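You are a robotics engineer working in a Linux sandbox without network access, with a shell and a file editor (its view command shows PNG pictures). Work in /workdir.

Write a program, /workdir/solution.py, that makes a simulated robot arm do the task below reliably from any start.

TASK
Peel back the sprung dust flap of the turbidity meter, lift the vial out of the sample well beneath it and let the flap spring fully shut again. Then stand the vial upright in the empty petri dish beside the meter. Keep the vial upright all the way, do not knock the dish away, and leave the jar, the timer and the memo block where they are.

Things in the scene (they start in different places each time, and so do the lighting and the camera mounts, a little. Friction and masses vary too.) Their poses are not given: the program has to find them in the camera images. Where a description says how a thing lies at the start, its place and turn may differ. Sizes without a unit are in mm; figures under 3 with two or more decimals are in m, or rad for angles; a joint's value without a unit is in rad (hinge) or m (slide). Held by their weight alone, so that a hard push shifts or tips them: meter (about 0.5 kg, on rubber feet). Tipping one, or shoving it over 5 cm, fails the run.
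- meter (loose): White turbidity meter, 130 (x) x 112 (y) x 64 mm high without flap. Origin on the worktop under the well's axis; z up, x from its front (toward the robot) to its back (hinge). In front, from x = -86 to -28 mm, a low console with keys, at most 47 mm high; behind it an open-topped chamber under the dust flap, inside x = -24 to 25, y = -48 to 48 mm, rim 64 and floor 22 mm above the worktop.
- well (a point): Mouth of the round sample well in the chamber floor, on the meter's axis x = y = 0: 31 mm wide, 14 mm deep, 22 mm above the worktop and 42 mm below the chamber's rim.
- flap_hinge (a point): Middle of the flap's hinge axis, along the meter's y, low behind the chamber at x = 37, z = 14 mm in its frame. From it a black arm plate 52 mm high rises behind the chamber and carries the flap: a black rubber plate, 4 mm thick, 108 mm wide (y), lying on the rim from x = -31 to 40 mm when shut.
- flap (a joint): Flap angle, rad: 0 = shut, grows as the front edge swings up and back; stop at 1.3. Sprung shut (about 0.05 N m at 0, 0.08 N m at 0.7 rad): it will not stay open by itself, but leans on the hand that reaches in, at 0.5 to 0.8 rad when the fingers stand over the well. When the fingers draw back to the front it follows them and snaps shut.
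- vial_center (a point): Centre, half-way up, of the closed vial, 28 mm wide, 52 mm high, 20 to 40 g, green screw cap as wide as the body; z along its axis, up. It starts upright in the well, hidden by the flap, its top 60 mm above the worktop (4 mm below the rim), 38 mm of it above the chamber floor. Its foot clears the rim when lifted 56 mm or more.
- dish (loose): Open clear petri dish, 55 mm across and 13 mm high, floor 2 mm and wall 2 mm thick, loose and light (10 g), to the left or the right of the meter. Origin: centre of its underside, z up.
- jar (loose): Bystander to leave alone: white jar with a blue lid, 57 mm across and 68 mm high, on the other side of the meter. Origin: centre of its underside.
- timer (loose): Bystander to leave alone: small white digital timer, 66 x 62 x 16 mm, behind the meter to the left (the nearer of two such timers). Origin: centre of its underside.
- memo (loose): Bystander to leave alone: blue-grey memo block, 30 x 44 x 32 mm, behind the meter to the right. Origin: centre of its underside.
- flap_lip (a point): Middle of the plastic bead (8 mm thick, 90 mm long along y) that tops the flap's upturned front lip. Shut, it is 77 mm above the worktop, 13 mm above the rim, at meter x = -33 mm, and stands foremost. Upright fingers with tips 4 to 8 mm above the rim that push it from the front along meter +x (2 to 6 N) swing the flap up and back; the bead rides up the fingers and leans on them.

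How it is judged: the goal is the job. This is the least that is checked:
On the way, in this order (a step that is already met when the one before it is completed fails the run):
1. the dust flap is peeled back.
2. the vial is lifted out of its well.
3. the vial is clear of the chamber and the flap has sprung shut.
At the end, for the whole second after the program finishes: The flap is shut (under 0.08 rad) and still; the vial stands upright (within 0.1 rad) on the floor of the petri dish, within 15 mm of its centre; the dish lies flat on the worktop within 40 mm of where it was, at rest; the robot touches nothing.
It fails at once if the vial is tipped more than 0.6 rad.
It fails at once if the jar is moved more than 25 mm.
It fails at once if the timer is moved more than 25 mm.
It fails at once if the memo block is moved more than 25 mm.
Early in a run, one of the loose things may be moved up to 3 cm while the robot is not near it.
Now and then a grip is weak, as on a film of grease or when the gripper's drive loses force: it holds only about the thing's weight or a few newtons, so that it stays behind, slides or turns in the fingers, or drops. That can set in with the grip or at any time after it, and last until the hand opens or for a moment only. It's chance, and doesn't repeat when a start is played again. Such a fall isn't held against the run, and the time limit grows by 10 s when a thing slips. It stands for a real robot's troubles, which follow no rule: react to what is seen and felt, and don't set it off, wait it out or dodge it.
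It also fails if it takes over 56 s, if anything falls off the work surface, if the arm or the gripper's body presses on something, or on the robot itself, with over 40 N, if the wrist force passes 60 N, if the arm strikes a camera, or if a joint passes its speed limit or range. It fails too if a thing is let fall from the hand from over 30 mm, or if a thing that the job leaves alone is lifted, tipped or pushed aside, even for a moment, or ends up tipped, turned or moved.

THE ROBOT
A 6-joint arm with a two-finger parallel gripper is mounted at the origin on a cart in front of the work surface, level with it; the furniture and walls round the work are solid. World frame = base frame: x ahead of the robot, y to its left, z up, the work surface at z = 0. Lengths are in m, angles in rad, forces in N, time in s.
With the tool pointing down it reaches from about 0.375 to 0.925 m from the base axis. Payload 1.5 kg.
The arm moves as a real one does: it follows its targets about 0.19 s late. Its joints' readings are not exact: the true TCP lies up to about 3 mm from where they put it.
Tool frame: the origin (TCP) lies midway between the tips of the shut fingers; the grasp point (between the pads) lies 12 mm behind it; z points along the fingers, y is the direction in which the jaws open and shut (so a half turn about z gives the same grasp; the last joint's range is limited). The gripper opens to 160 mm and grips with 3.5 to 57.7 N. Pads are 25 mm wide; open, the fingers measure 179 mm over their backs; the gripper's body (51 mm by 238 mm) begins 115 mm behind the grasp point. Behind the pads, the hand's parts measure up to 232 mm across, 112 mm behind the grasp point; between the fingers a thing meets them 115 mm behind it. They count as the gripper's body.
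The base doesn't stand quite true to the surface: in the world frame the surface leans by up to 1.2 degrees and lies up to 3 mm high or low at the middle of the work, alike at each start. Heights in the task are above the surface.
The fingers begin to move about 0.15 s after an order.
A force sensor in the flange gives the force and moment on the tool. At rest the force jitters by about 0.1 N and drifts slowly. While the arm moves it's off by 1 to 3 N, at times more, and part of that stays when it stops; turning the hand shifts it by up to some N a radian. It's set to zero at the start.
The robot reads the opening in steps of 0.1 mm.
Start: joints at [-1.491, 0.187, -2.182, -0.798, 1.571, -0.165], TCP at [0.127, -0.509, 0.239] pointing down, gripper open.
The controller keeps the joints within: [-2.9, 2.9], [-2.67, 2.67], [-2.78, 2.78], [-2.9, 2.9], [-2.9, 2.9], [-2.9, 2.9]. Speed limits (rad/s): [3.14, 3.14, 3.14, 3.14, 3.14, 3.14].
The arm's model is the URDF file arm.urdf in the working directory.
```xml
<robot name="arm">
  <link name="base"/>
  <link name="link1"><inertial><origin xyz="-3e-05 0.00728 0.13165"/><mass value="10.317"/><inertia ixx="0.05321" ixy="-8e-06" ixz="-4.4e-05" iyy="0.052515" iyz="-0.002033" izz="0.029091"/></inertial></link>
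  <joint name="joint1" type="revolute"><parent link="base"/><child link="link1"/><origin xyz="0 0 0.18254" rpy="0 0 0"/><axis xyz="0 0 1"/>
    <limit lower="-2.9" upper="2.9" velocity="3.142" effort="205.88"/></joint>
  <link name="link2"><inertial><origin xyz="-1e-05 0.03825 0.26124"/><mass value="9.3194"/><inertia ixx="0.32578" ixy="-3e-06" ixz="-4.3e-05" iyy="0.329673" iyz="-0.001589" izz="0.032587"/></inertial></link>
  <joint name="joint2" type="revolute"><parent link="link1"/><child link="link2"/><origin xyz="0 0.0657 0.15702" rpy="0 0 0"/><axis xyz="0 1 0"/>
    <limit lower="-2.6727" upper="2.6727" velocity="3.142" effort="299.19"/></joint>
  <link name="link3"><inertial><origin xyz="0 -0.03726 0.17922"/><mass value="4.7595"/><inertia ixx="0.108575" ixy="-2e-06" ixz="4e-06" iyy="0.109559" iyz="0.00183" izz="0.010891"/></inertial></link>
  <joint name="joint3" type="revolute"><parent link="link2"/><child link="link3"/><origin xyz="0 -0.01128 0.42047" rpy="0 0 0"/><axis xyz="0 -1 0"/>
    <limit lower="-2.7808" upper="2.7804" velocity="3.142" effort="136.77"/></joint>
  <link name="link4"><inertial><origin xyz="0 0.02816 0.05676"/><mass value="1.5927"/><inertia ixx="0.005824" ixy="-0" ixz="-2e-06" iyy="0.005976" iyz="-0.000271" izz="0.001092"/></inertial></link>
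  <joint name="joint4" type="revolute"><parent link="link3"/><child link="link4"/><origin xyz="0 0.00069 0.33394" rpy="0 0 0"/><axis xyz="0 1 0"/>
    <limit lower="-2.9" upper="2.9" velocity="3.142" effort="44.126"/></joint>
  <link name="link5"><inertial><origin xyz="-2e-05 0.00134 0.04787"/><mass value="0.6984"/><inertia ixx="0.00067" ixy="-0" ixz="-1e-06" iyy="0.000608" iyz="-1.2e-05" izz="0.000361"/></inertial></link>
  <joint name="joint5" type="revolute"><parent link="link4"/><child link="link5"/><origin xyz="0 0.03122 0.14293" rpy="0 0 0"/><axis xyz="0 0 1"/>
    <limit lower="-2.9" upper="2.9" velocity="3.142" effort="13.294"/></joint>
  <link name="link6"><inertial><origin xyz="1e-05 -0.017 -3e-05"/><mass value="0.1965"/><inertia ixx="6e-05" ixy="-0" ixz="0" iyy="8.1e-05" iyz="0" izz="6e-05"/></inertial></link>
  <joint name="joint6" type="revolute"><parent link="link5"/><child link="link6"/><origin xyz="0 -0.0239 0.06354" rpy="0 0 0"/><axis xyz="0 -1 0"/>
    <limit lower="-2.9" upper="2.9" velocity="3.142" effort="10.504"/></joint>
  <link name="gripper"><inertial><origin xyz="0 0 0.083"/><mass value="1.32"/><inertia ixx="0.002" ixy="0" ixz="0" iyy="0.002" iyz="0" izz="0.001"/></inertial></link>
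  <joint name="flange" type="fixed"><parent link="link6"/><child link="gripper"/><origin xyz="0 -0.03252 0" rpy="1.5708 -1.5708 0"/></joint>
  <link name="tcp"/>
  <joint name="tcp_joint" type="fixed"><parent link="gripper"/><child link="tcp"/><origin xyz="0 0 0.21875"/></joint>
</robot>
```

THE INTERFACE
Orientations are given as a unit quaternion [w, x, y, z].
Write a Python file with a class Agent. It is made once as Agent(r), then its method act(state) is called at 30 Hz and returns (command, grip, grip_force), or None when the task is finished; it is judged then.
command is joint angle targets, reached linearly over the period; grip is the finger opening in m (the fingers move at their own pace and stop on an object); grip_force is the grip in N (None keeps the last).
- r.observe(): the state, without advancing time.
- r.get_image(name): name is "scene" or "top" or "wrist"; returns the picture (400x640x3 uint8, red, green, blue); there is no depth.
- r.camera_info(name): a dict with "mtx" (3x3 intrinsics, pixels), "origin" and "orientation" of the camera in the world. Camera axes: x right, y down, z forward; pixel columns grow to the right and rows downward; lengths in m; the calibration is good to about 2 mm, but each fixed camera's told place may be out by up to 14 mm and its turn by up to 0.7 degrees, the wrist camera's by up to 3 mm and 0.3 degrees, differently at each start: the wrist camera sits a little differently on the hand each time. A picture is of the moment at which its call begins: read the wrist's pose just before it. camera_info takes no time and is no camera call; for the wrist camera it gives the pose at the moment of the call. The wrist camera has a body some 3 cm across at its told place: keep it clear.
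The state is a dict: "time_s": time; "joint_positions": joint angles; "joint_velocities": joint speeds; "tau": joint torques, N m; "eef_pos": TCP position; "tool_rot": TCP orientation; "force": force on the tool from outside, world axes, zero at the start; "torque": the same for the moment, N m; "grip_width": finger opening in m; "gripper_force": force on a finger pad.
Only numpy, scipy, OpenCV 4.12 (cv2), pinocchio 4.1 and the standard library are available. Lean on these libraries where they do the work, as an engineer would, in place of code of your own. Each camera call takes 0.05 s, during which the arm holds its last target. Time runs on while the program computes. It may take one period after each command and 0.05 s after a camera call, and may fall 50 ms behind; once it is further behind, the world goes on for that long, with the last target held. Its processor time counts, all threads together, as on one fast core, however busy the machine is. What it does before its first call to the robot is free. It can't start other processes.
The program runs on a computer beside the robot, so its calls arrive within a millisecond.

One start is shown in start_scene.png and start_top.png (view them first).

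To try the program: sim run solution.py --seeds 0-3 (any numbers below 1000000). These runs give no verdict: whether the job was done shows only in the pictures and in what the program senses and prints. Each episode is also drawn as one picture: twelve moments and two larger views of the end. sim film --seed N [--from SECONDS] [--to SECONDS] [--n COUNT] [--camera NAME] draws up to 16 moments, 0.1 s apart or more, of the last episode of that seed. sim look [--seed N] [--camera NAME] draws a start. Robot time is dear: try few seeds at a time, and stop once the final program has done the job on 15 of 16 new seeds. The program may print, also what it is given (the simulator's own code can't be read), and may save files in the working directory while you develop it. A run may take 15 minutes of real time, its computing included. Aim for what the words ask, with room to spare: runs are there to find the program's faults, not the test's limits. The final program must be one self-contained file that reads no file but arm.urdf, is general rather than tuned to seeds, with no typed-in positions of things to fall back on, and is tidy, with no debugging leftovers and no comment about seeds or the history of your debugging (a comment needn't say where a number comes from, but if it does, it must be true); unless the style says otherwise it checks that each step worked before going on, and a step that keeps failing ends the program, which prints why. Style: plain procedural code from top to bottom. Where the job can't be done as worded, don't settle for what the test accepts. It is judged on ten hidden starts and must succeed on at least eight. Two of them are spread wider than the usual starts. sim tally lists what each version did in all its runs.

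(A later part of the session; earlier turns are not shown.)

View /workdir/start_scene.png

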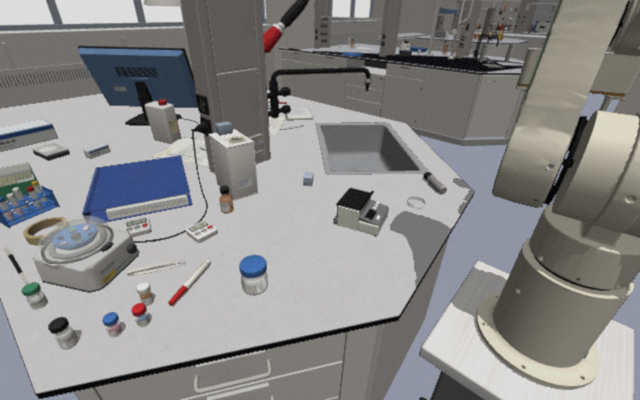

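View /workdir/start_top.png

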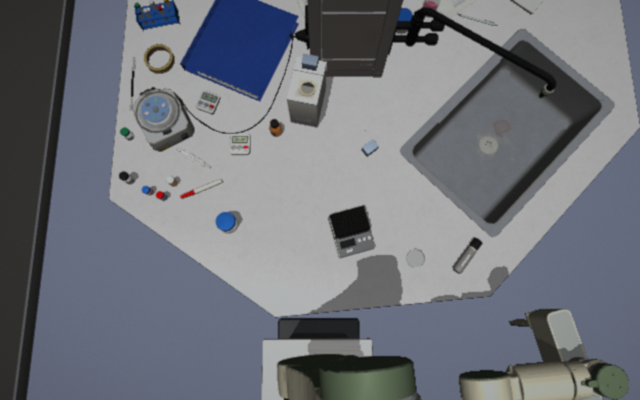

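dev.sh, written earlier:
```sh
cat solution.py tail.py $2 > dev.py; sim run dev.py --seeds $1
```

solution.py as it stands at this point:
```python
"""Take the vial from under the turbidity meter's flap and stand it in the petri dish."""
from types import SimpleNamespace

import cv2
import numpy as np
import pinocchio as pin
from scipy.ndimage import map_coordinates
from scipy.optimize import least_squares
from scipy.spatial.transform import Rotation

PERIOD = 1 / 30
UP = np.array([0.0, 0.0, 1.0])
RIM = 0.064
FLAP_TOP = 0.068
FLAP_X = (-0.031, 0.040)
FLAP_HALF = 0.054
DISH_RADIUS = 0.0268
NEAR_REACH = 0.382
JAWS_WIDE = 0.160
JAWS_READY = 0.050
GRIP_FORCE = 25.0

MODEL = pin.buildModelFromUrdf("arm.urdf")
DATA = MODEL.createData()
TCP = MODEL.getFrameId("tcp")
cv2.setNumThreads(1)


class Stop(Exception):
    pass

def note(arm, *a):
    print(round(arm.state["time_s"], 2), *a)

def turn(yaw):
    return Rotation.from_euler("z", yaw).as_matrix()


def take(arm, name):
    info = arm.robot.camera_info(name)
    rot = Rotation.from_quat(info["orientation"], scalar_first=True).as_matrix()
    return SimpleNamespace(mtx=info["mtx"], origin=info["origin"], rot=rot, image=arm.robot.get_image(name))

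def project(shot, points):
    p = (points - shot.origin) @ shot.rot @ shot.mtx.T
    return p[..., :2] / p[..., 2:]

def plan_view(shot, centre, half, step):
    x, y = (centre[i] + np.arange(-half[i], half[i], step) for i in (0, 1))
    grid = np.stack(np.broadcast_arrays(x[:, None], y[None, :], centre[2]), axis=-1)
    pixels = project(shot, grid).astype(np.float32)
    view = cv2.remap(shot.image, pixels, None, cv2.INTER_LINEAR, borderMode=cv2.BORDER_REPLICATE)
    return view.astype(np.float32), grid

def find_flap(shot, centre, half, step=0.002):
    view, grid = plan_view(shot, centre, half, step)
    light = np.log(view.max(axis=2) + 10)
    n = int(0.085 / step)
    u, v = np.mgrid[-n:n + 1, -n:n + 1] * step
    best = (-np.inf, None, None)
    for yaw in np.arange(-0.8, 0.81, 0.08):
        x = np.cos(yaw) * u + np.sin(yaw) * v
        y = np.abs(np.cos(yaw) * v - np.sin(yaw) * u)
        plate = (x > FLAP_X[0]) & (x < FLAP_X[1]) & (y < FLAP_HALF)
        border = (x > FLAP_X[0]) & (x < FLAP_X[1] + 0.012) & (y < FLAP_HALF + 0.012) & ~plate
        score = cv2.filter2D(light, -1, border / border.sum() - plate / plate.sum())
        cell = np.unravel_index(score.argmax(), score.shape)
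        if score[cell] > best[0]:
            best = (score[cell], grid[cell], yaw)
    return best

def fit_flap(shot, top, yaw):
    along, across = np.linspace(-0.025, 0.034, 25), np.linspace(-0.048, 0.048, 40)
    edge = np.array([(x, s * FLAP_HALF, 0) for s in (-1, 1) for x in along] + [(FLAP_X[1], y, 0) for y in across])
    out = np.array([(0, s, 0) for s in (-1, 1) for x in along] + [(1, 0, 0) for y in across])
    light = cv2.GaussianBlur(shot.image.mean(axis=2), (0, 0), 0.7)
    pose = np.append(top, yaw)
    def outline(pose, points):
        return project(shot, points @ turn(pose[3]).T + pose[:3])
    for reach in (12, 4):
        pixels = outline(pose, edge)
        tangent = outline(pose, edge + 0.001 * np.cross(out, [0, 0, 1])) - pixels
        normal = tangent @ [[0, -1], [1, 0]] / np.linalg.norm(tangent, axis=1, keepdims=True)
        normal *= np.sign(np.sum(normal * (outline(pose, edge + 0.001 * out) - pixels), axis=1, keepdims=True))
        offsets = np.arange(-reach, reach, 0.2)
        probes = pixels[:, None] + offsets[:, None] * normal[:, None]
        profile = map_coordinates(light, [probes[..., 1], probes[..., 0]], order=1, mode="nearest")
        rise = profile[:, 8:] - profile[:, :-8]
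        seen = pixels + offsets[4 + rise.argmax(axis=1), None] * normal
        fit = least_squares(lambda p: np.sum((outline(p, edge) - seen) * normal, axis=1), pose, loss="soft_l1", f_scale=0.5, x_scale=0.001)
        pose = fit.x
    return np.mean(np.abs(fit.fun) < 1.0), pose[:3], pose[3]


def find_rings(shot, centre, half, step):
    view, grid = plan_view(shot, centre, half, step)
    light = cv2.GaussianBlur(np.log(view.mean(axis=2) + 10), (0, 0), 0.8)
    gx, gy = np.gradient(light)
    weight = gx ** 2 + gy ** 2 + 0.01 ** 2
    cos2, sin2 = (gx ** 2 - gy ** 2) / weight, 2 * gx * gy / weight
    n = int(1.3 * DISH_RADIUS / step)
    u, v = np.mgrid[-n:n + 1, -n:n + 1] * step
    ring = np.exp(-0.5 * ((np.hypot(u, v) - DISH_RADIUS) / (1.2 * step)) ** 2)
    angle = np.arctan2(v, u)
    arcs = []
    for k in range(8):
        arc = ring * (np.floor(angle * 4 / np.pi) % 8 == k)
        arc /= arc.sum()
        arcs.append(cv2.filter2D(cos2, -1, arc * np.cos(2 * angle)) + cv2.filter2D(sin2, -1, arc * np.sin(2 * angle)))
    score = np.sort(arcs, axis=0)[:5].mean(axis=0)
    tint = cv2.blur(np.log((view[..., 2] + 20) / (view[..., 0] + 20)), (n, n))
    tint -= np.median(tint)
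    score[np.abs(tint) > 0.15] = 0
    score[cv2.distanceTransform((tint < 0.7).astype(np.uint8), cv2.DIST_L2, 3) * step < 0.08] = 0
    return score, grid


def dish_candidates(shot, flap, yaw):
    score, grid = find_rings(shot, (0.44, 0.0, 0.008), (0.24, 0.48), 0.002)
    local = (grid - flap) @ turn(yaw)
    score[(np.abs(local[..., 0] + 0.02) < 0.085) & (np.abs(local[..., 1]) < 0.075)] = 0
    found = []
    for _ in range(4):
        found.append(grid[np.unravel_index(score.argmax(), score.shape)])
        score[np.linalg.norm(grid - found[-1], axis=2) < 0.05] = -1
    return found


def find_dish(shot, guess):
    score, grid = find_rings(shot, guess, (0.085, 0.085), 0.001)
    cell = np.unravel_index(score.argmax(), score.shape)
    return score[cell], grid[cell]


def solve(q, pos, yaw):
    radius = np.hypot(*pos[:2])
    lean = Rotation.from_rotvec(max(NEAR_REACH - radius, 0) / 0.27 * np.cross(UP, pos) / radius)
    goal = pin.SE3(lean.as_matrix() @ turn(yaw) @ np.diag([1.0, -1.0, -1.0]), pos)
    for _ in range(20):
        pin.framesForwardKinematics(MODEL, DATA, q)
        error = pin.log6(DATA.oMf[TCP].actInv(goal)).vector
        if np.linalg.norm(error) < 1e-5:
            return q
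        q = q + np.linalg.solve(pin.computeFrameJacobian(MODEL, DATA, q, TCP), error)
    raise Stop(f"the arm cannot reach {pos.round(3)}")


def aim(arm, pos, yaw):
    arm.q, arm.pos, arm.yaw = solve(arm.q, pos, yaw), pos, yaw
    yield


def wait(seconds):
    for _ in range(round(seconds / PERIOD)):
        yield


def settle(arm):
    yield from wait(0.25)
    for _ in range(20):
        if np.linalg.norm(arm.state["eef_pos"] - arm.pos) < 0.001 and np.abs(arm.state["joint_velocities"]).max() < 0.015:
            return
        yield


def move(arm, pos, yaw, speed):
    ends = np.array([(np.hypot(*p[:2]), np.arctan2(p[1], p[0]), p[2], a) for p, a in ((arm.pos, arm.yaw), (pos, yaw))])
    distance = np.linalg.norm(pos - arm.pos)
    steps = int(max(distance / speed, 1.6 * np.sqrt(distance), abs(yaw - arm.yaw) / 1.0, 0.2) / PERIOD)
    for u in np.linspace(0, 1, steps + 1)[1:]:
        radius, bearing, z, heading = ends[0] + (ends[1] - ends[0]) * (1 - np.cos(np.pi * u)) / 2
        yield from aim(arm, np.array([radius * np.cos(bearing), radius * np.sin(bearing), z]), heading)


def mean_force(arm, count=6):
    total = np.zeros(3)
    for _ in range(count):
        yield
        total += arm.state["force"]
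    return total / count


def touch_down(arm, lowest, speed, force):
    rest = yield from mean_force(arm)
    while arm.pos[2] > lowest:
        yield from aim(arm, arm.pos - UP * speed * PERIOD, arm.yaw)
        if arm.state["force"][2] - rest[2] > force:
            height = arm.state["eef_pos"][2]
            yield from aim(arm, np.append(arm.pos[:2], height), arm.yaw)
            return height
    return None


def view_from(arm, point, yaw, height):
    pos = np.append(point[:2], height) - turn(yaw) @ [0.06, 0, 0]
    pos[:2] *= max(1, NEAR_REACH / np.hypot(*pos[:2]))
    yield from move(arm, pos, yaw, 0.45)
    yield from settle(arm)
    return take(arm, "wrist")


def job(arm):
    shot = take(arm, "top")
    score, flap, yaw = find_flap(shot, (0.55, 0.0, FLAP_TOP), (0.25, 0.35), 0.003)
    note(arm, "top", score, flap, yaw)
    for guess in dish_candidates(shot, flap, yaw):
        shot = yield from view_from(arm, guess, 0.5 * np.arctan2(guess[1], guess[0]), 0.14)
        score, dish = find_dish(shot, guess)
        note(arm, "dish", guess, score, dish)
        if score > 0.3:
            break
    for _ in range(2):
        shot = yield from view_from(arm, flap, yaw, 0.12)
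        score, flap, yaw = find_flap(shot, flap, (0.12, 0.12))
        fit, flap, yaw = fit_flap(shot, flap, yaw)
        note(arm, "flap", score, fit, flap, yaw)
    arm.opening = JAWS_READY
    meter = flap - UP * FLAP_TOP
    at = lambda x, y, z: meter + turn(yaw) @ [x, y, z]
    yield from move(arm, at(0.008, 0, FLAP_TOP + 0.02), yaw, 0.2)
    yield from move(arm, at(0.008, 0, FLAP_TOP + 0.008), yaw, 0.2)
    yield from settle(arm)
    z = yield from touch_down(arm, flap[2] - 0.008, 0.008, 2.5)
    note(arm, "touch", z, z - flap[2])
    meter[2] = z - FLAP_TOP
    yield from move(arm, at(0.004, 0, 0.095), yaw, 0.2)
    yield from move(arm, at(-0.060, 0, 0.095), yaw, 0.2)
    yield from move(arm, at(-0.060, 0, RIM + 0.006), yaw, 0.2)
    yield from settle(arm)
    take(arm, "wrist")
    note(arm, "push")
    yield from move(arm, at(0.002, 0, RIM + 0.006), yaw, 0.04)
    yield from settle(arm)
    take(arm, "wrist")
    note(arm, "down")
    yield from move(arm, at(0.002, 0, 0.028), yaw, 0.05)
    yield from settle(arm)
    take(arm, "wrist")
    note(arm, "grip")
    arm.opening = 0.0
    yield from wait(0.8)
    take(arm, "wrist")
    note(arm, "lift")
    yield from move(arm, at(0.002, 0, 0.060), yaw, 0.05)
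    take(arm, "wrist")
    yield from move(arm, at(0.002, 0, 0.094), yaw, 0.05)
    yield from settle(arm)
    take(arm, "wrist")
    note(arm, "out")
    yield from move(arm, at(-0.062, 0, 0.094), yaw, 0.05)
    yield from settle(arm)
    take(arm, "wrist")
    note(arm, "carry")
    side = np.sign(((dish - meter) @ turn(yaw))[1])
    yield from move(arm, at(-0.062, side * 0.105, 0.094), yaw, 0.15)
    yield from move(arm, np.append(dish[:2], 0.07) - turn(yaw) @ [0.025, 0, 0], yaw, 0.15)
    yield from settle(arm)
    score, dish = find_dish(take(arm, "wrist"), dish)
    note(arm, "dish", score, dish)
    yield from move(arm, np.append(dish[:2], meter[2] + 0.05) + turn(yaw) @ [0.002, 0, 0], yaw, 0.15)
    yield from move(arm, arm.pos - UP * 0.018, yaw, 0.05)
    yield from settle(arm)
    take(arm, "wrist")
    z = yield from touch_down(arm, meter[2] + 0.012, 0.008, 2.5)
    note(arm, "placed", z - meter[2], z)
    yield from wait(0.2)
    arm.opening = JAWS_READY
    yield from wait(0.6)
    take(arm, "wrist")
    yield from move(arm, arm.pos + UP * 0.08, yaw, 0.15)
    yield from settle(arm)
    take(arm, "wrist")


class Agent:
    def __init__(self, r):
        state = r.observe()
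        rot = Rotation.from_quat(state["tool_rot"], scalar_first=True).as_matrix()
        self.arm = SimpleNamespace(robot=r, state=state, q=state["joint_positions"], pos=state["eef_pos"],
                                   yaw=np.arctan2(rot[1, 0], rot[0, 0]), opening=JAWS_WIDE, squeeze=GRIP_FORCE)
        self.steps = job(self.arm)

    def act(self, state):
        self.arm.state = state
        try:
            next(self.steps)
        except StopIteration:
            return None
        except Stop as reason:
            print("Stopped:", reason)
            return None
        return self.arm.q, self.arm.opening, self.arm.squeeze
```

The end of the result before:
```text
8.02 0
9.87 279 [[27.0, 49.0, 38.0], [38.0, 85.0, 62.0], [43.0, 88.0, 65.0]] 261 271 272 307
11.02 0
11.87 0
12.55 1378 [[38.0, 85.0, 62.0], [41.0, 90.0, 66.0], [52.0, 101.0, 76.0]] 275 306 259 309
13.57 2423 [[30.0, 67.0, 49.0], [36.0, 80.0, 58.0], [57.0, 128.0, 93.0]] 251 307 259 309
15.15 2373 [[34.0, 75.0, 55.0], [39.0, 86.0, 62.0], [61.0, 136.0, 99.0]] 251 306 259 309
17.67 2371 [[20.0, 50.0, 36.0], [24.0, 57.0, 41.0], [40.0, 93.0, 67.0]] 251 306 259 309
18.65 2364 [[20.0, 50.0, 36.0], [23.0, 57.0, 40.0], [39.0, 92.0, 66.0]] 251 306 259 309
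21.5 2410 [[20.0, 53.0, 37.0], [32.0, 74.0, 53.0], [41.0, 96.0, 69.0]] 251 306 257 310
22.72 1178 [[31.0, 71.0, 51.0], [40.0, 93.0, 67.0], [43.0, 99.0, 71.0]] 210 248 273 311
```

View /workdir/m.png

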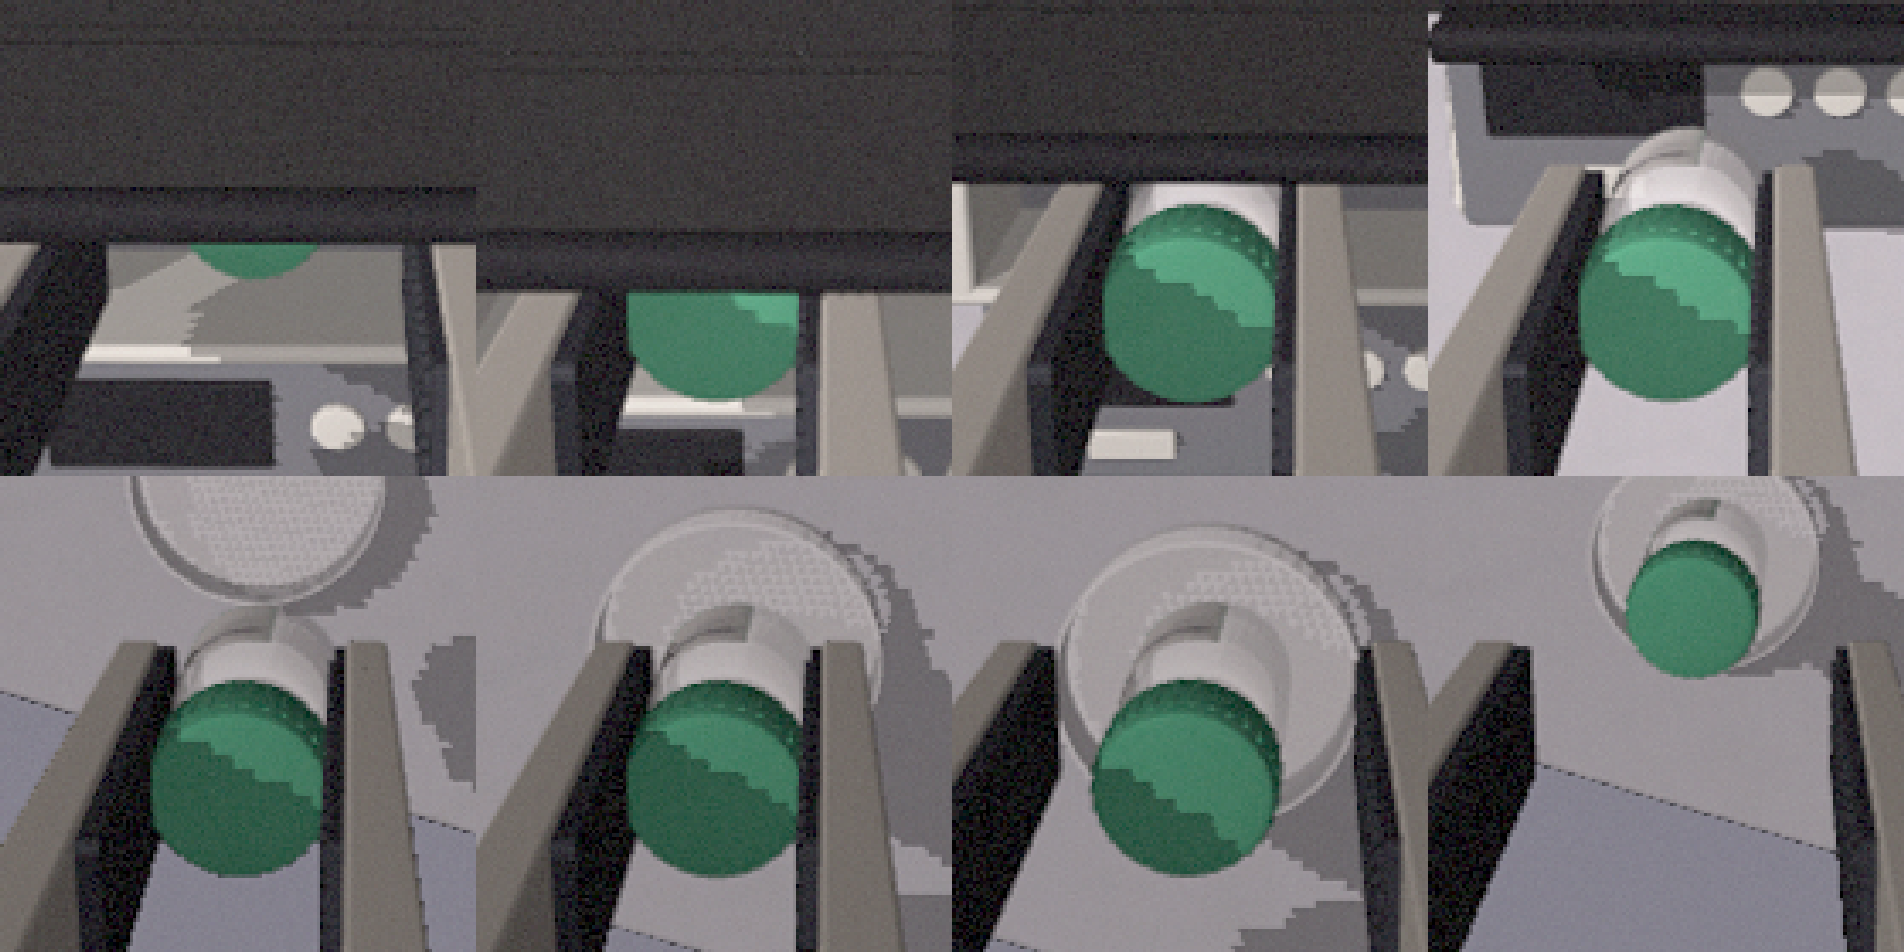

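```bash
cd /workdir; cat > solution.py <<'E'
"""Take the vial from under the turbidity meter's flap and stand it in the petri dish.

The top camera finds the meter and the dish roughly and the wrist camera exactly;
heights are found by touch. While the vial is in the hand its green cap is watched,
and after a slip it is put down and gripped afresh.

Functions that move the arm are generators which yield once per control period.
"""
from types import SimpleNamespace

import cv2
import numpy as np
import pinocchio as pin
from scipy.ndimage import map_coordinates
from scipy.optimize import least_squares
from scipy.spatial.transform import Rotation

PERIOD = 1 / 30
UP = np.array([0.0, 0.0, 1.0])
TRIES = 4

# Sizes of the things. Places on the meter are in its own frame.
RIM = 0.064
FLAP_TOP = 0.068
FLAP_X = (-0.031, 0.040)
FLAP_HALF = 0.054
WELL_FLOOR = 0.008
VIAL_RADIUS = 0.014
VIAL_HEIGHT = 0.052
DISH_RADIUS = 0.0268
DISH_FLOOR = 0.002

# How the hand works. Heights are those of the fingertips above the worktop.
NEAR_REACH = 0.380      # closer to the base than this the hand has to lean
JAWS_WIDE = 0.160
JAWS_READY = 0.050
GRIP_FORCE = 25.0
STICK_OUT = 0.019       # the vial's foot hangs this far below the fingertips
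PAD_LEAD = 0.003        # the pads sit behind the vial's axis, so that the flap leans on them alone
PUSH_Z = RIM + 0.006
LIFT_Z = RIM + STICK_OUT + 0.008
CARRY_Z = STICK_OUT + 0.024
FRONT_X = -0.060        # over the console, clear of the shut flap's lip
CLEAR_X, CLEAR_Y = -0.120, 0.092    # in front of or beside these the hand may go low
SLIP_PIXELS = 5.0

MODEL = pin.buildModelFromUrdf("arm.urdf")
DATA = MODEL.createData()
TCP = MODEL.getFrameId("tcp")
cv2.setNumThreads(1)


class Stop(Exception):
    """A step has failed for good."""


def report(arm, *words):
    print(f"{arm.state['time_s']:5.1f} s:", *words)


def turn(yaw):
    return Rotation.from_euler("z", yaw).as_matrix()


def bearing(point):
    return np.arctan2(point[1], point[0])


def at_height(point, z):
    return np.append(point[:2], z)


def on_meter(meter, x, y, z):
    return meter.origin + turn(meter.yaw) @ [x, y, z]


def in_meter_frame(meter, point):
    return (point - meter.origin) @ turn(meter.yaw)


# ---------------------------------------------------------------- seeing

def camera(arm, name="wrist"):
    info = arm.robot.camera_info(name)
    rot = Rotation.from_quat(info["orientation"], scalar_first=True).as_matrix()
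    return SimpleNamespace(mtx=info["mtx"], origin=info["origin"], rot=rot)


def take(arm, name="wrist"):
    shot = camera(arm, name)
    shot.image = arm.robot.get_image(name)
    return shot


def project(shot, points):
    p = (points - shot.origin) @ shot.rot @ shot.mtx.T
    return p[..., :2] / p[..., 2:]


def unproject(shot, pixels, z):
    rays = np.insert(pixels, 2, 1.0, axis=-1) @ np.linalg.inv(shot.mtx).T @ shot.rot.T
    return shot.origin + rays * (z - shot.origin[2]) / rays[..., 2:]


def plan_view(shot, centre, half, step):
    """The picture resampled on a level grid round centre, and that grid."""
    x, y = (centre[i] + np.arange(-half[i], half[i], step) for i in (0, 1))
    grid = np.stack(np.broadcast_arrays(x[:, None], y[None, :], centre[2]), axis=-1)
    pixels = project(shot, grid).astype(np.float32)
    view = cv2.remap(shot.image, pixels, None, cv2.INTER_LINEAR, borderMode=cv2.BORDER_REPLICATE)
    return view.astype(np.float32), grid


def peak(score):
    return np.unravel_index(score.argmax(), score.shape)


def find_flap(shot, centre, half, step=0.002):
    """Rough place (over the well) and yaw of the flap: a dark plate with a light border."""
    view, grid = plan_view(shot, centre, half, step)
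    light = np.log(view.max(axis=2) + 10)
    n = int(0.085 / step)
    u, v = np.mgrid[-n:n + 1, -n:n + 1] * step
    matches = []
    for yaw in np.arange(-0.8, 0.81, 0.08):
        x = np.cos(yaw) * u + np.sin(yaw) * v
        y = np.abs(np.cos(yaw) * v - np.sin(yaw) * u)
        plate = (x > FLAP_X[0]) & (x < FLAP_X[1]) & (y < FLAP_HALF)
        border = (x > FLAP_X[0]) & (x < FLAP_X[1] + 0.012) & (y < FLAP_HALF + 0.012) & ~plate
        score = cv2.filter2D(light, -1, border / border.sum() - plate / plate.sum())
        matches.append((score.max(), grid[peak(score)], yaw))
    return max(matches, key=lambda match: match[0])[1:]


def fit_flap(shot, top, yaw):
    """Fit the shut flap's side and back edges: share of the outline that agrees, place, yaw."""
    along, across = np.linspace(-0.025, 0.034, 25), np.linspace(-0.048, 0.048, 40)
    edge = np.array([(x, s * FLAP_HALF, 0) for s in (-1, 1) for x in along] + [(FLAP_X[1], y, 0) for y in across])
    outward = np.array([(0, s, 0) for s in (-1, 1) for _ in along] + [(1, 0, 0) for _ in across])
    light = cv2.GaussianBlur(shot.image.mean(axis=2), (0, 0), 0.7)

    def outline(pose, points):
        return project(shot, points @ turn(pose[3]).T + pose[:3])

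    pose = np.append(top, yaw)
    for reach in (12, 4):
        pixels = outline(pose, edge)
        normal = outline(pose, edge + 0.001 * outward) - pixels
        normal /= np.linalg.norm(normal, axis=1, keepdims=True)
        offsets = np.arange(-reach, reach, 0.2)
        probes = pixels[:, None] + offsets[:, None] * normal[:, None]
        profile = map_coordinates(light, [probes[..., 1], probes[..., 0]], order=1, mode="nearest")
        rise = profile[:, 8:] - profile[:, :-8]
        seen = pixels + offsets[4 + rise.argmax(axis=1), None] * normal
        fit = least_squares(lambda p: np.sum((outline(p, edge) - seen) * normal, axis=1), pose,
                            loss="soft_l1", f_scale=0.5, x_scale=0.001)
        pose = fit.x
    return np.mean(np.abs(fit.fun) < 1.0), pose[:3], pose[3]


def ring_scores(shot, centre, half, step):
    """For each grid point, how well the edges round it form a colourless ring of the dish's size."""
    view, grid = plan_view(shot, centre, half, step)
    gx, gy = np.gradient(cv2.GaussianBlur(np.log(view.mean(axis=2) + 10), (0, 0), 0.8))
    weight = gx ** 2 + gy ** 2 + 0.01 ** 2
    cos2, sin2 = (gx ** 2 - gy ** 2) / weight, 2 * gx * gy / weight
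    n = int(1.3 * DISH_RADIUS / step)
    u, v = np.mgrid[-n:n + 1, -n:n + 1] * step
    ring = np.exp(-0.5 * ((np.hypot(u, v) - DISH_RADIUS) / (1.2 * step)) ** 2)
    angle = np.arctan2(v, u)
    arcs = []
    for k in range(8):
        arc = ring * (np.floor(angle * 4 / np.pi) % 8 == k)
        arc /= arc.sum()
        arcs.append(cv2.filter2D(cos2, -1, arc * np.cos(2 * angle)) + cv2.filter2D(sin2, -1, arc * np.sin(2 * angle)))
    score = np.sort(arcs, axis=0)[:5].mean(axis=0)
    # Rule out tinted things, and the jar's blue lid together with its foot and shadow.
    tint = cv2.blur(np.log((view[..., 2] + 20) / (view[..., 0] + 20)), (n, n))
    tint -= np.median(tint)
    score[np.abs(tint) > 0.15] = 0
    score[cv2.distanceTransform((tint < 0.7).astype(np.uint8), cv2.DIST_L2, 3) * step < 0.08] = 0
    return score, grid


def find_dish(shot, guess):
    score, grid = ring_scores(shot, guess, (0.085, 0.085), 0.001)
    print("ring", score.max(), grid[peak(score)])
    return grid[peak(score)] if score.max() > 0.2 else None


def find_cap(shot, near, within):
    """Pixels of the largest green patch within so many pixels of near, or None."""
    red, green, blue = cv2.split(cv2.blur(shot.image, (3, 3)))
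    mask = (green > 1.4 * red + 8) & (green > 1.1 * blue)
    _, labels, stats, centres = cv2.connectedComponentsWithStats(mask.astype(np.uint8))
    area = stats[:, cv2.CC_STAT_AREA] * (np.linalg.norm(centres - near, axis=1) < within)
    area[0] = 0
    return np.argwhere(labels == area.argmax())[:, ::-1].astype(float) if area.max() >= 25 else None


def cap_edge(cap):
    """The lowest point of the cap in the picture: the last part of it that the flap hides."""
    low = cap[cap[:, 1] >= cap[:, 1].max() - 3]
    return np.array([low[:, 0].mean(), low[:, 1].mean() + 1.0])


# ---------------------------------------------------------------- moving

def solve(q, pos, yaw):
    """Joint angles near q for the fingertips at pos, pointing down."""
    radius = np.hypot(*pos[:2])
    lean = Rotation.from_rotvec(max(NEAR_REACH - radius, 0) / 0.27 * np.cross(UP, pos) / radius)
    goal = pin.SE3(lean.as_matrix() @ turn(yaw) @ np.diag([1.0, -1.0, -1.0]), pos)
    for _ in range(20):
        pin.framesForwardKinematics(MODEL, DATA, q)
        error = pin.log6(DATA.oMf[TCP].actInv(goal)).vector
        if np.linalg.norm(error) < 1e-5:
            return q
        q = q + np.linalg.solve(pin.computeFrameJacobian(MODEL, DATA, q, TCP), error)
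    raise Stop(f"the arm cannot reach {pos.round(3)}")


def aim(arm, pos, yaw):
    arm.q, arm.pos, arm.yaw = solve(arm.q, pos, yaw), pos, yaw
    yield


def wait(seconds):
    for _ in range(round(seconds / PERIOD)):
        yield


def settle(arm):
    yield from wait(0.25)
    for _ in range(15):
        if np.linalg.norm(arm.state["eef_pos"] - arm.pos) < 0.001 and np.abs(arm.state["joint_velocities"]).max() < 0.02:
            return
        yield


def move(arm, pos, speed, yaw=None):
    """Move smoothly to pos at a mean speed, swinging round the base rather than cutting past it."""
    yaw = arm.yaw if yaw is None else yaw
    start, end = (np.array([np.hypot(*p[:2]), bearing(p), p[2], a]) for p, a in ((arm.pos, arm.yaw), (pos, yaw)))
    distance = np.linalg.norm(pos - arm.pos)
    steps = round(max(distance / speed, 1.6 * np.sqrt(distance), abs(yaw - arm.yaw), 0.2) / PERIOD)
    for phase in np.linspace(0, np.pi, steps + 1)[1:]:
        radius, angle, z, heading = start + (end - start) * (1 - np.cos(phase)) / 2
        yield from aim(arm, np.array([radius * np.cos(angle), radius * np.sin(angle), z]), heading)


def mean_force(arm, count=5):
    total = np.zeros(3)
    for _ in range(count):
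        yield
        total += arm.state["force"]
    return total / count


def move_gently(arm, pos, speed, limit):
    """Move to pos; stop and return False if more than limit newtons resist."""
    rest = arm.state["force"].copy()
    heading = (pos - arm.pos) / np.linalg.norm(pos - arm.pos)
    for motion in (move(arm, pos, speed), settle(arm)):
        for _ in motion:
            yield
            if (rest - arm.state["force"]) @ heading > limit:
                yield from aim(arm, arm.state["eef_pos"] - 0.002 * heading, arm.yaw)
                return False
    return True


def touch_down(arm, lowest, speed=0.010):
    """Creep down until something is felt (True) or the fingertips are at lowest (False)."""
    rest = yield from mean_force(arm)
    while arm.state["eef_pos"][2] > lowest + 0.001:
        yield from aim(arm, at_height(arm.pos, max(arm.pos[2] - speed * PERIOD, lowest - 0.002)), arm.yaw)
        if arm.state["force"][2] - rest[2] > 2.5:
            yield from aim(arm, at_height(arm.pos, arm.state["eef_pos"][2]), arm.yaw)
            return True
    return False


def look_at(arm, point, yaw, height):
    """A wrist picture from nearly straight above point."""
    pos = at_height(point, height) - turn(yaw) @ [0.06, 0, 0]
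    pos[:2] *= max(1, NEAR_REACH / np.hypot(*pos[:2]))
    yield from move(arm, pos, 0.45, yaw)
    yield from settle(arm)
    return take(arm)


# ---------------------------------------------------------------- holding the vial

def holding(arm):
    return 0.020 < arm.state["grip_width"] < 0.031


def close_jaws(arm):
    """Grip, and give way sideways until the fingers no longer push the vial aside."""
    rest = yield from mean_force(arm)
    arm.opening = 0.0
    yield from wait(0.5)
    across = turn(arm.yaw)[:, 1]
    for _ in range(5):
        push = ((yield from mean_force(arm, 3)) - rest) @ across
        print("push", push, arm.state["grip_width"], arm.state["gripper_force"])
        if abs(push) < 1.5:
            break
        yield from aim(arm, arm.pos + np.sign(push) * 0.0006 * across, arm.yaw)
        yield from wait(0.2)


def open_jaws(arm, opening=JAWS_READY):
    arm.opening = opening
    yield from wait(0.5)


def cap_shift(arm, shot):
    """How many pixels the cap has moved in the hand since it was gripped; None if it is hidden."""
    cap = find_cap(shot, arm.cap_mark, 70)
    return None if cap is None else cap_edge(cap)[1] - arm.cap_mark[1]


def watched(arm, *motions):
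    """Make the motions with the vial in the hand; break off and return False if it slips."""
    tick = 0
    for motion in motions:
        for _ in motion:
            yield
            tick += 1
            if not holding(arm) or arm.state["gripper_force"] < 0.4 * GRIP_FORCE:
                report(arm, "the grip has given way")
                return False
            if tick % 5 == 0 and abs(cap_shift(arm, take(arm)) or 0) > SLIP_PIXELS:
                report(arm, "the vial has moved in the fingers")
                return False
    return True


# ---------------------------------------------------------------- the steps

def survey(arm):
    """Find the dish and the meter."""
    shot = take(arm, "top")
    flap, yaw = find_flap(shot, (0.55, 0.0, FLAP_TOP), (0.25, 0.35), 0.003)
    meter = SimpleNamespace(origin=flap - FLAP_TOP * UP, yaw=yaw)
    score, grid = ring_scores(shot, (0.44, 0.0, 0.008), (0.24, 0.48), 0.002)
    local = in_meter_frame(meter, grid)
    score[(np.abs(local[..., 0] + 0.02) < 0.085) & (np.abs(local[..., 1]) < 0.075)] = 0
    for _ in range(TRIES):
        guess = grid[peak(score)]
        dish = find_dish((yield from look_at(arm, guess, bearing(guess), 0.15)), guess)
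        if dish is not None:
            return meter, dish
        score[np.linalg.norm(grid - guess, axis=2) < 0.05] = -1
    raise Stop("the dish was not found")


def measure_meter(arm, meter):
    """Fix the meter's place from two wrist pictures that agree, and its height by touching the flap."""
    for _ in range(TRIES + 1):
        expected = on_meter(meter, 0, 0, FLAP_TOP)
        shot = yield from look_at(arm, expected, meter.yaw, 0.125)
        agreement, top, yaw = fit_flap(shot, *find_flap(shot, at_height(expected, FLAP_TOP), (0.12, 0.12)))
        print("flap", agreement, top, yaw)
        if agreement > 0.7:
            meter.origin, meter.yaw = top - FLAP_TOP * UP, yaw
            if np.linalg.norm(top - expected) < 0.002:
                break
    else:
        raise Stop("the meter's flap could not be made out")
    meter.seen_z = top[2]
    arm.opening = JAWS_READY
    yield from move(arm, on_meter(meter, 0.005, 0, FLAP_TOP + 0.035), 0.15)
    yield from move(arm, on_meter(meter, 0.005, 0, FLAP_TOP + 0.010), 0.05)
    yield from settle(arm)
    if not (yield from touch_down(arm, top[2] - 0.008, 0.008)):
        raise Stop("the flap was not felt where it was seen")
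    meter.origin[2] = arm.pos[2] - FLAP_TOP
    print("touch", arm.pos[2], arm.pos[2] - top[2])
    yield from move(arm, arm.pos + 0.030 * UP, 0.1)


def flap_is_shut(arm, meter):
    agreement, top, _ = fit_flap(take(arm), at_height(on_meter(meter, 0, 0, 0), meter.seen_z), meter.yaw)
    print("shut", agreement, top - on_meter(meter, 0, 0, 0), top[2] - meter.seen_z)
    return agreement > 0.7 and abs(top[2] - meter.seen_z) < 0.004


def peel_flap(arm, meter):
    """Push the flap back with the open fingers until they stand over the well."""
    yield from move(arm, at_height(on_meter(meter, FRONT_X, 0, 0), arm.pos[2]), 0.15, meter.yaw)
    yield from move(arm, on_meter(meter, FRONT_X, 0, PUSH_Z), 0.06)
    yield from settle(arm)
    if not (yield from move_gently(arm, on_meter(meter, 0.007, 0, PUSH_Z), 0.04, 12.0)):
        raise Stop("the flap would not give way")


def lift_from_well(arm, meter):
    """From over the well, with the flap leaning on the fingers: grip the vial and raise it above the rim."""
    forward = turn(meter.yaw)[:, 0]
    for _ in range(TRIES):
        shot = take(arm)
        top = on_meter(meter, 0, 0, WELL_FLOOR + VIAL_HEIGHT)
        cap = find_cap(shot, project(shot, top), 70)
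        if cap is None:
            raise Stop("no vial is to be seen under the flap")
        edge = unproject(shot, cap_edge(cap), top[2])
        seen = in_meter_frame(meter, edge + VIAL_RADIUS * forward)
        print("vial", seen)
        x, y = np.clip(seen[0], -0.010, 0.003) + PAD_LEAD, np.clip(seen[1], -0.008, 0.008)
        yield from move(arm, on_meter(meter, x, y, PUSH_Z), 0.04)
        yield from wait(0.2)
        if (yield from move_gently(arm, on_meter(meter, x, y, WELL_FLOOR + STICK_OUT), 0.04, 7.0)):
            arm.cap_mark = project(camera(arm), edge)
            yield from close_jaws(arm)
            seat = arm.pos
            above = at_height(seat, meter.origin[2] + LIFT_Z)
            if (yield from watched(arm, move(arm, above, 0.06), wait(0.35))):
                shift = cap_shift(arm, take(arm))
                print("shift", shift)
                if shift is not None and abs(shift) <= SLIP_PIXELS:
                    return
            yield from wait(0.3)
            if holding(arm) and arm.pos[2] > seat[2] + 0.001:
                yield from move_gently(arm, seat, 0.025, 4.0)
            yield from open_jaws(arm)
        yield from move(arm, at_height(arm.pos, meter.origin[2] + PUSH_Z), 0.06)
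        yield from move(arm, on_meter(meter, 0.007, 0, PUSH_Z), 0.04)
        yield from settle(arm)
    raise Stop("the vial could not be lifted out of its well")


def draw_back(arm, meter):
    """Draw the vial out to the front, dipping past the rim so that the flap follows the fingers until shut."""
    y = in_meter_frame(meter, arm.pos)[1]
    firm = yield from watched(arm, move(arm, on_meter(meter, -0.043, y, LIFT_Z), 0.06), wait(0.1),
                              move(arm, on_meter(meter, FRONT_X, y, LIFT_Z - 0.010), 0.04), wait(0.35))
    return firm


def viewpoint(meter, dish):
    """A place beside the dish, clear of the meter, from which the vial in the hand does not hide it."""
    side = np.sign(in_meter_frame(meter, dish)[1])
    x, y, _ = in_meter_frame(meter, turn(-side * 0.07 / np.hypot(*dish[:2])) @ dish)
    if x > CLEAR_X and abs(y) < CLEAR_Y:
        x, y, _ = in_meter_frame(meter, dish) - [0.055, 0, 0]
        y = y if x < CLEAR_X else side * max(abs(y), CLEAR_Y)
    return x, y


def carry_to_dish(arm, meter, dish):
    x, y = viewpoint(meter, dish)
    gate = (CLEAR_X, np.clip(y, -CLEAR_Y, CLEAR_Y)) if x < CLEAR_X else (FRONT_X, np.sign(y) * CLEAR_Y)
    firm = yield from watched(arm, move(arm, on_meter(meter, *gate, LIFT_Z - 0.010), 0.15),
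                              move(arm, on_meter(meter, *gate, CARRY_Z), 0.12),
                              move(arm, on_meter(meter, x, y, CARRY_Z), 0.15, bearing(dish)), wait(0.35))
    return firm


def job(arm):
    meter, dish = yield from survey(arm)
    yield from measure_meter(arm, meter)
    yield from peel_flap(arm, meter)
    yield from lift_from_well(arm, meter)
    report(arm, "lifted")
    ok = yield from draw_back(arm, meter)
    if ok:
        flap_is_shut(arm, meter)
        ok = yield from carry_to_dish(arm, meter, dish)
    if ok:
        dish = find_dish(take(arm), dish)
        pos = at_height(dish, meter.origin[2] + CARRY_Z) + PAD_LEAD * turn(arm.yaw)[:, 0]
        ok = yield from watched(arm, move(arm, pos, 0.12), move(arm, pos - 0.014 * UP, 0.05), wait(0.3))
    if ok:
        felt = yield from touch_down(arm, meter.origin[2] + 0.014)
        report(arm, "placed", felt, arm.pos, arm.pos[2] - meter.origin[2])
        yield from open_jaws(arm, 0.042)
    else:
        for _ in range(10):
            yield from wait(0.1)
            take(arm)
        yield from open_jaws(arm)
    yield from move(arm, at_height(arm.pos, 0.13), 0.12)
    arm.opening = JAWS_WIDE
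    shot = yield from look_at(arm, arm.pos, arm.yaw, 0.13)
    find_dish(shot, dish)


class Agent:
    def __init__(self, r):
        state = r.observe()
        rot = Rotation.from_quat(state["tool_rot"], scalar_first=True).as_matrix()
        self.arm = SimpleNamespace(robot=r, state=state, q=state["joint_positions"], pos=state["eef_pos"],
                                   yaw=bearing(rot[:, 0]), opening=JAWS_WIDE, cap_mark=None)
        self.steps = job(self.arm)

    def act(self, state):
        self.arm.state = state
        try:
            next(self.steps)
        except StopIteration:
            return None
        except Stop as reason:
            report(self.arm, "giving up:", reason)
            return None
        return self.arm.q, self.arm.opening, GRIP_FORCE
E
sed -i 's/^def take(arm, name):/def take(arm, name="wrist"):/' tail.py
sh dev.sh 2,3,12,20,25,59
```

```text
seed 2: ran (30.21 s, 0.14 s of it while the program computed)
  peaks (forces smoothed over 0.04 s; joint_speed as a share of its limit): {'wrist_N': 9.51, 'joint_speed': 0.37}
  printed:
    ring 0.5952731 [ 0.422 -0.255  0.008]
    flap 0.8888888888888888 [ 0.4568 -0.101   0.0639] -0.2527633515688976
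    flap 0.8333333333333334 [ 0.4572 -0.1012  0.0637] -0.23858570422643025
    touch 0.06700550967721816 0.003274363995972432
    vial [0.0008 0.0012 0.06  ]
    push -0.5722213835696177 0.026304 2.7550742504427905
     12.2 s: the grip has given way
    vial [0.0012 0.0025 0.06  ]
    push -2.0631567674634077 0.025755999999999998 25.371110278937792
    push -2.8145185892915086 0.025755999999999998 25.32581267281087
    push -2.1725450484287965 0.025755999999999998 25.696132216915498
    push -0.8118587690417323 0.025755999999999998 25.918452663337916
    shift 1.3021392962540972
     19.5 s: lifted
    shut 0.9222222222222223 [-0.0004  0.0004  0.0648] 6.970209842363517e-05
    ring 0.7613102 [ 0.421 -0.254  0.008]
     26.6 s: placed True [ 0.4236 -0.2556  0.0199] 0.020936796524542143
    ring 0.33075696 [ 0.426 -0.257  0.008]
    saved 1933
seed 3: ran (25.35 s, 0.18 s of it while the program computed)
  peaks (forces smoothed over 0.04 s; joint_speed as a share of its limit): {'wrist_N': 7.27, 'joint_speed': 0.36}
  printed:
    ring 0.6439703 [ 0.477 -0.313  0.008]
    flap 1.0 [ 0.5918 -0.0676  0.066 ] 0.046092828887212604
    flap 1.0 [ 0.5919 -0.0676  0.0659] 0.04674725027668091
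    touch 0.06775259414151462 0.0018995111085436667
    vial [0.0007 0.0009 0.06  ]
    push -0.8290025740874226 0.025481999999999998 25.361518644393684
    shift 0.42143478270281776
     14.3 s: lifted
    shut 1.0 [-0.0001 -0.0001  0.0664] 0.00033765268344057575
    ring 0.80977094 [ 0.48  -0.312  0.008]
     21.8 s: placed True [ 0.4825 -0.3136  0.0209] 0.02112333189134159
    ring 0.17769495 [ 0.479 -0.319  0.008]
    saved 8703
seed 12: ran (25.93 s, 0.13 s of it while the program computed)
  peaks (forces smoothed over 0.04 s; joint_speed as a share of its limit): {'wrist_N': 11.7, 'joint_speed': 0.46}
  printed:
    ring 0.28149098 [0.583 0.229 0.008]
    flap 1.0 [0.4875 0.1329 0.0648] -0.19776087421199948
    flap 1.0 [0.4876 0.1328 0.0648] -0.19796083015204524
    touch 0.0657836892535826 0.001001379752304729
    vial [0.0006 0.0008 0.06  ]
    push -0.5846507080154137 0.026029999999999998 25.557095326955732
    shift 2.2049983470457732
     15.1 s: lifted
    shut 1.0 [-0.0002 -0.0002  0.0674] 0.0003542923663198555
    ring 0.5021692 [0.58  0.227 0.008]
     22.4 s: placed True [0.5828 0.2281 0.0183] 0.02048950779352627
    ring 0.12506099 [0.587 0.223 0.008]
    saved 5450
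seed 20: ran (25.27 s, 0.13 s of it while the program computed)
  peaks (forces smoothed over 0.04 s; joint_speed as a share of its limit): {'wrist_N': 11.0, 'joint_speed': 0.37}
  printed:
    ring 0.5727169 [ 0.381 -0.278  0.008]
    flap 0.9888888888888889 [ 0.4546 -0.0912  0.0654] 0.011264376652918007
    flap 1.0 [ 0.4546 -0.0912  0.0653] 0.009779493163646754
    touch 0.06699711914178627 0.0016686616439602758
    vial [0.0014 0.0005 0.06  ]
    push -1.4977594588537588 0.025345 25.844114588685585
    shift 1.0509764113620577
     14.2 s: lifted
    shut 0.9888888888888889 [-0.      0.      0.0665] 0.00015878331583005223
    ring 0.72482413 [ 0.38  -0.277  0.008]
     21.7 s: placed True [ 0.3824 -0.2788  0.0199] 0.020936645611720005
    ring 0.5597008 [ 0.381 -0.278  0.008]
    saved 4337
seed 25: ran (33.17 s, 0.12 s of it while the program computed)
  peaks (forces smoothed over 0.04 s; joint_speed as a share of its limit): {'wrist_N': 9.23, 'joint_speed': 0.35}
  printed:
    ring 0.72932625 [ 0.507 -0.364  0.008]
    flap 1.0 [ 0.4716 -0.0151  0.0644] -0.08120016073863659
    flap 1.0 [ 0.4718 -0.0151  0.0644] -0.08173120154696134
    touch 0.06664106434433555 0.002206936003303822
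    vial [ 0.002  -0.0007  0.06  ]
    push -2.1446357506153917 0.026304 1.2836829178741027
    push -0.46198299842342744 0.026715 0.7292124945752221
     13.1 s: the grip has given way
    vial [0.0026 0.0012 0.06  ]
    push -2.5524886852731337 0.024797 25.47360045070378
    push -3.6665697628681952 0.024797 25.41983211835941
    push -4.390183905791534 0.024797 25.22536274501559
    push -3.6236779385238567 0.024797 25.208110344275127
    push -2.546745787403405 0.024797 25.235917832122226
    shift 1.3364484362277267
     21.1 s: lifted
    shut 1.0 [0.     0.0009 0.0659] 0.00012104515246567915
    ring 0.75143045 [ 0.508 -0.363  0.008]
     29.6 s: placed True [ 0.5104 -0.3647  0.0216] 0.022914212610947338
    ring 0.2808475 [ 0.502 -0.367  0.008]
    saved 2149
seed 59: ran (25.55 s, 0.12 s of it while the program computed)
  peaks (forces smoothed over 0.04 s; joint_speed as a share of its limit): {'wrist_N': 8.51, 'joint_speed': 0.48}
  printed:
    ring 0.47474223 [0.428 0.232 0.008]
    flap 1.0 [0.6447 0.1636 0.0635] -0.0777927687321498
    flap 1.0 [0.6447 0.1637 0.0631] -0.0776342400568031
    touch 0.0666706105756656 0.0035426280103571656
    vial [0.0021 0.0003 0.06  ]
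    push -1.489284656550736 0.025207999999999998 25.569135725277192
    shift 0.35697812476530544
     14.6 s: lifted
    shut 1.0 [0.0003 0.0004 0.0647] 0.0002781628613800352
    ring 0.7663373 [0.429 0.231 0.008]
     22.0 s: placed True [0.4316 0.2324 0.0168] 0.018161372375231688
    ring 0.14662644 [0.418 0.221 0.008]
    saved 0712
seed 2 drawn, picture: /workdir/pics/film_12_2.png
seed 3 drawn, picture: /workdir/pics/film_12_3.png
seed 12 drawn, picture: /workdir/pics/film_12_12.png
seed 20 drawn, picture: /workdir/pics/film_12_20.png
seed 25 drawn, picture: /workdir/pics/film_12_25.png
seed 59 drawn, picture: /workdir/pics/film_12_59.png
6 run
```

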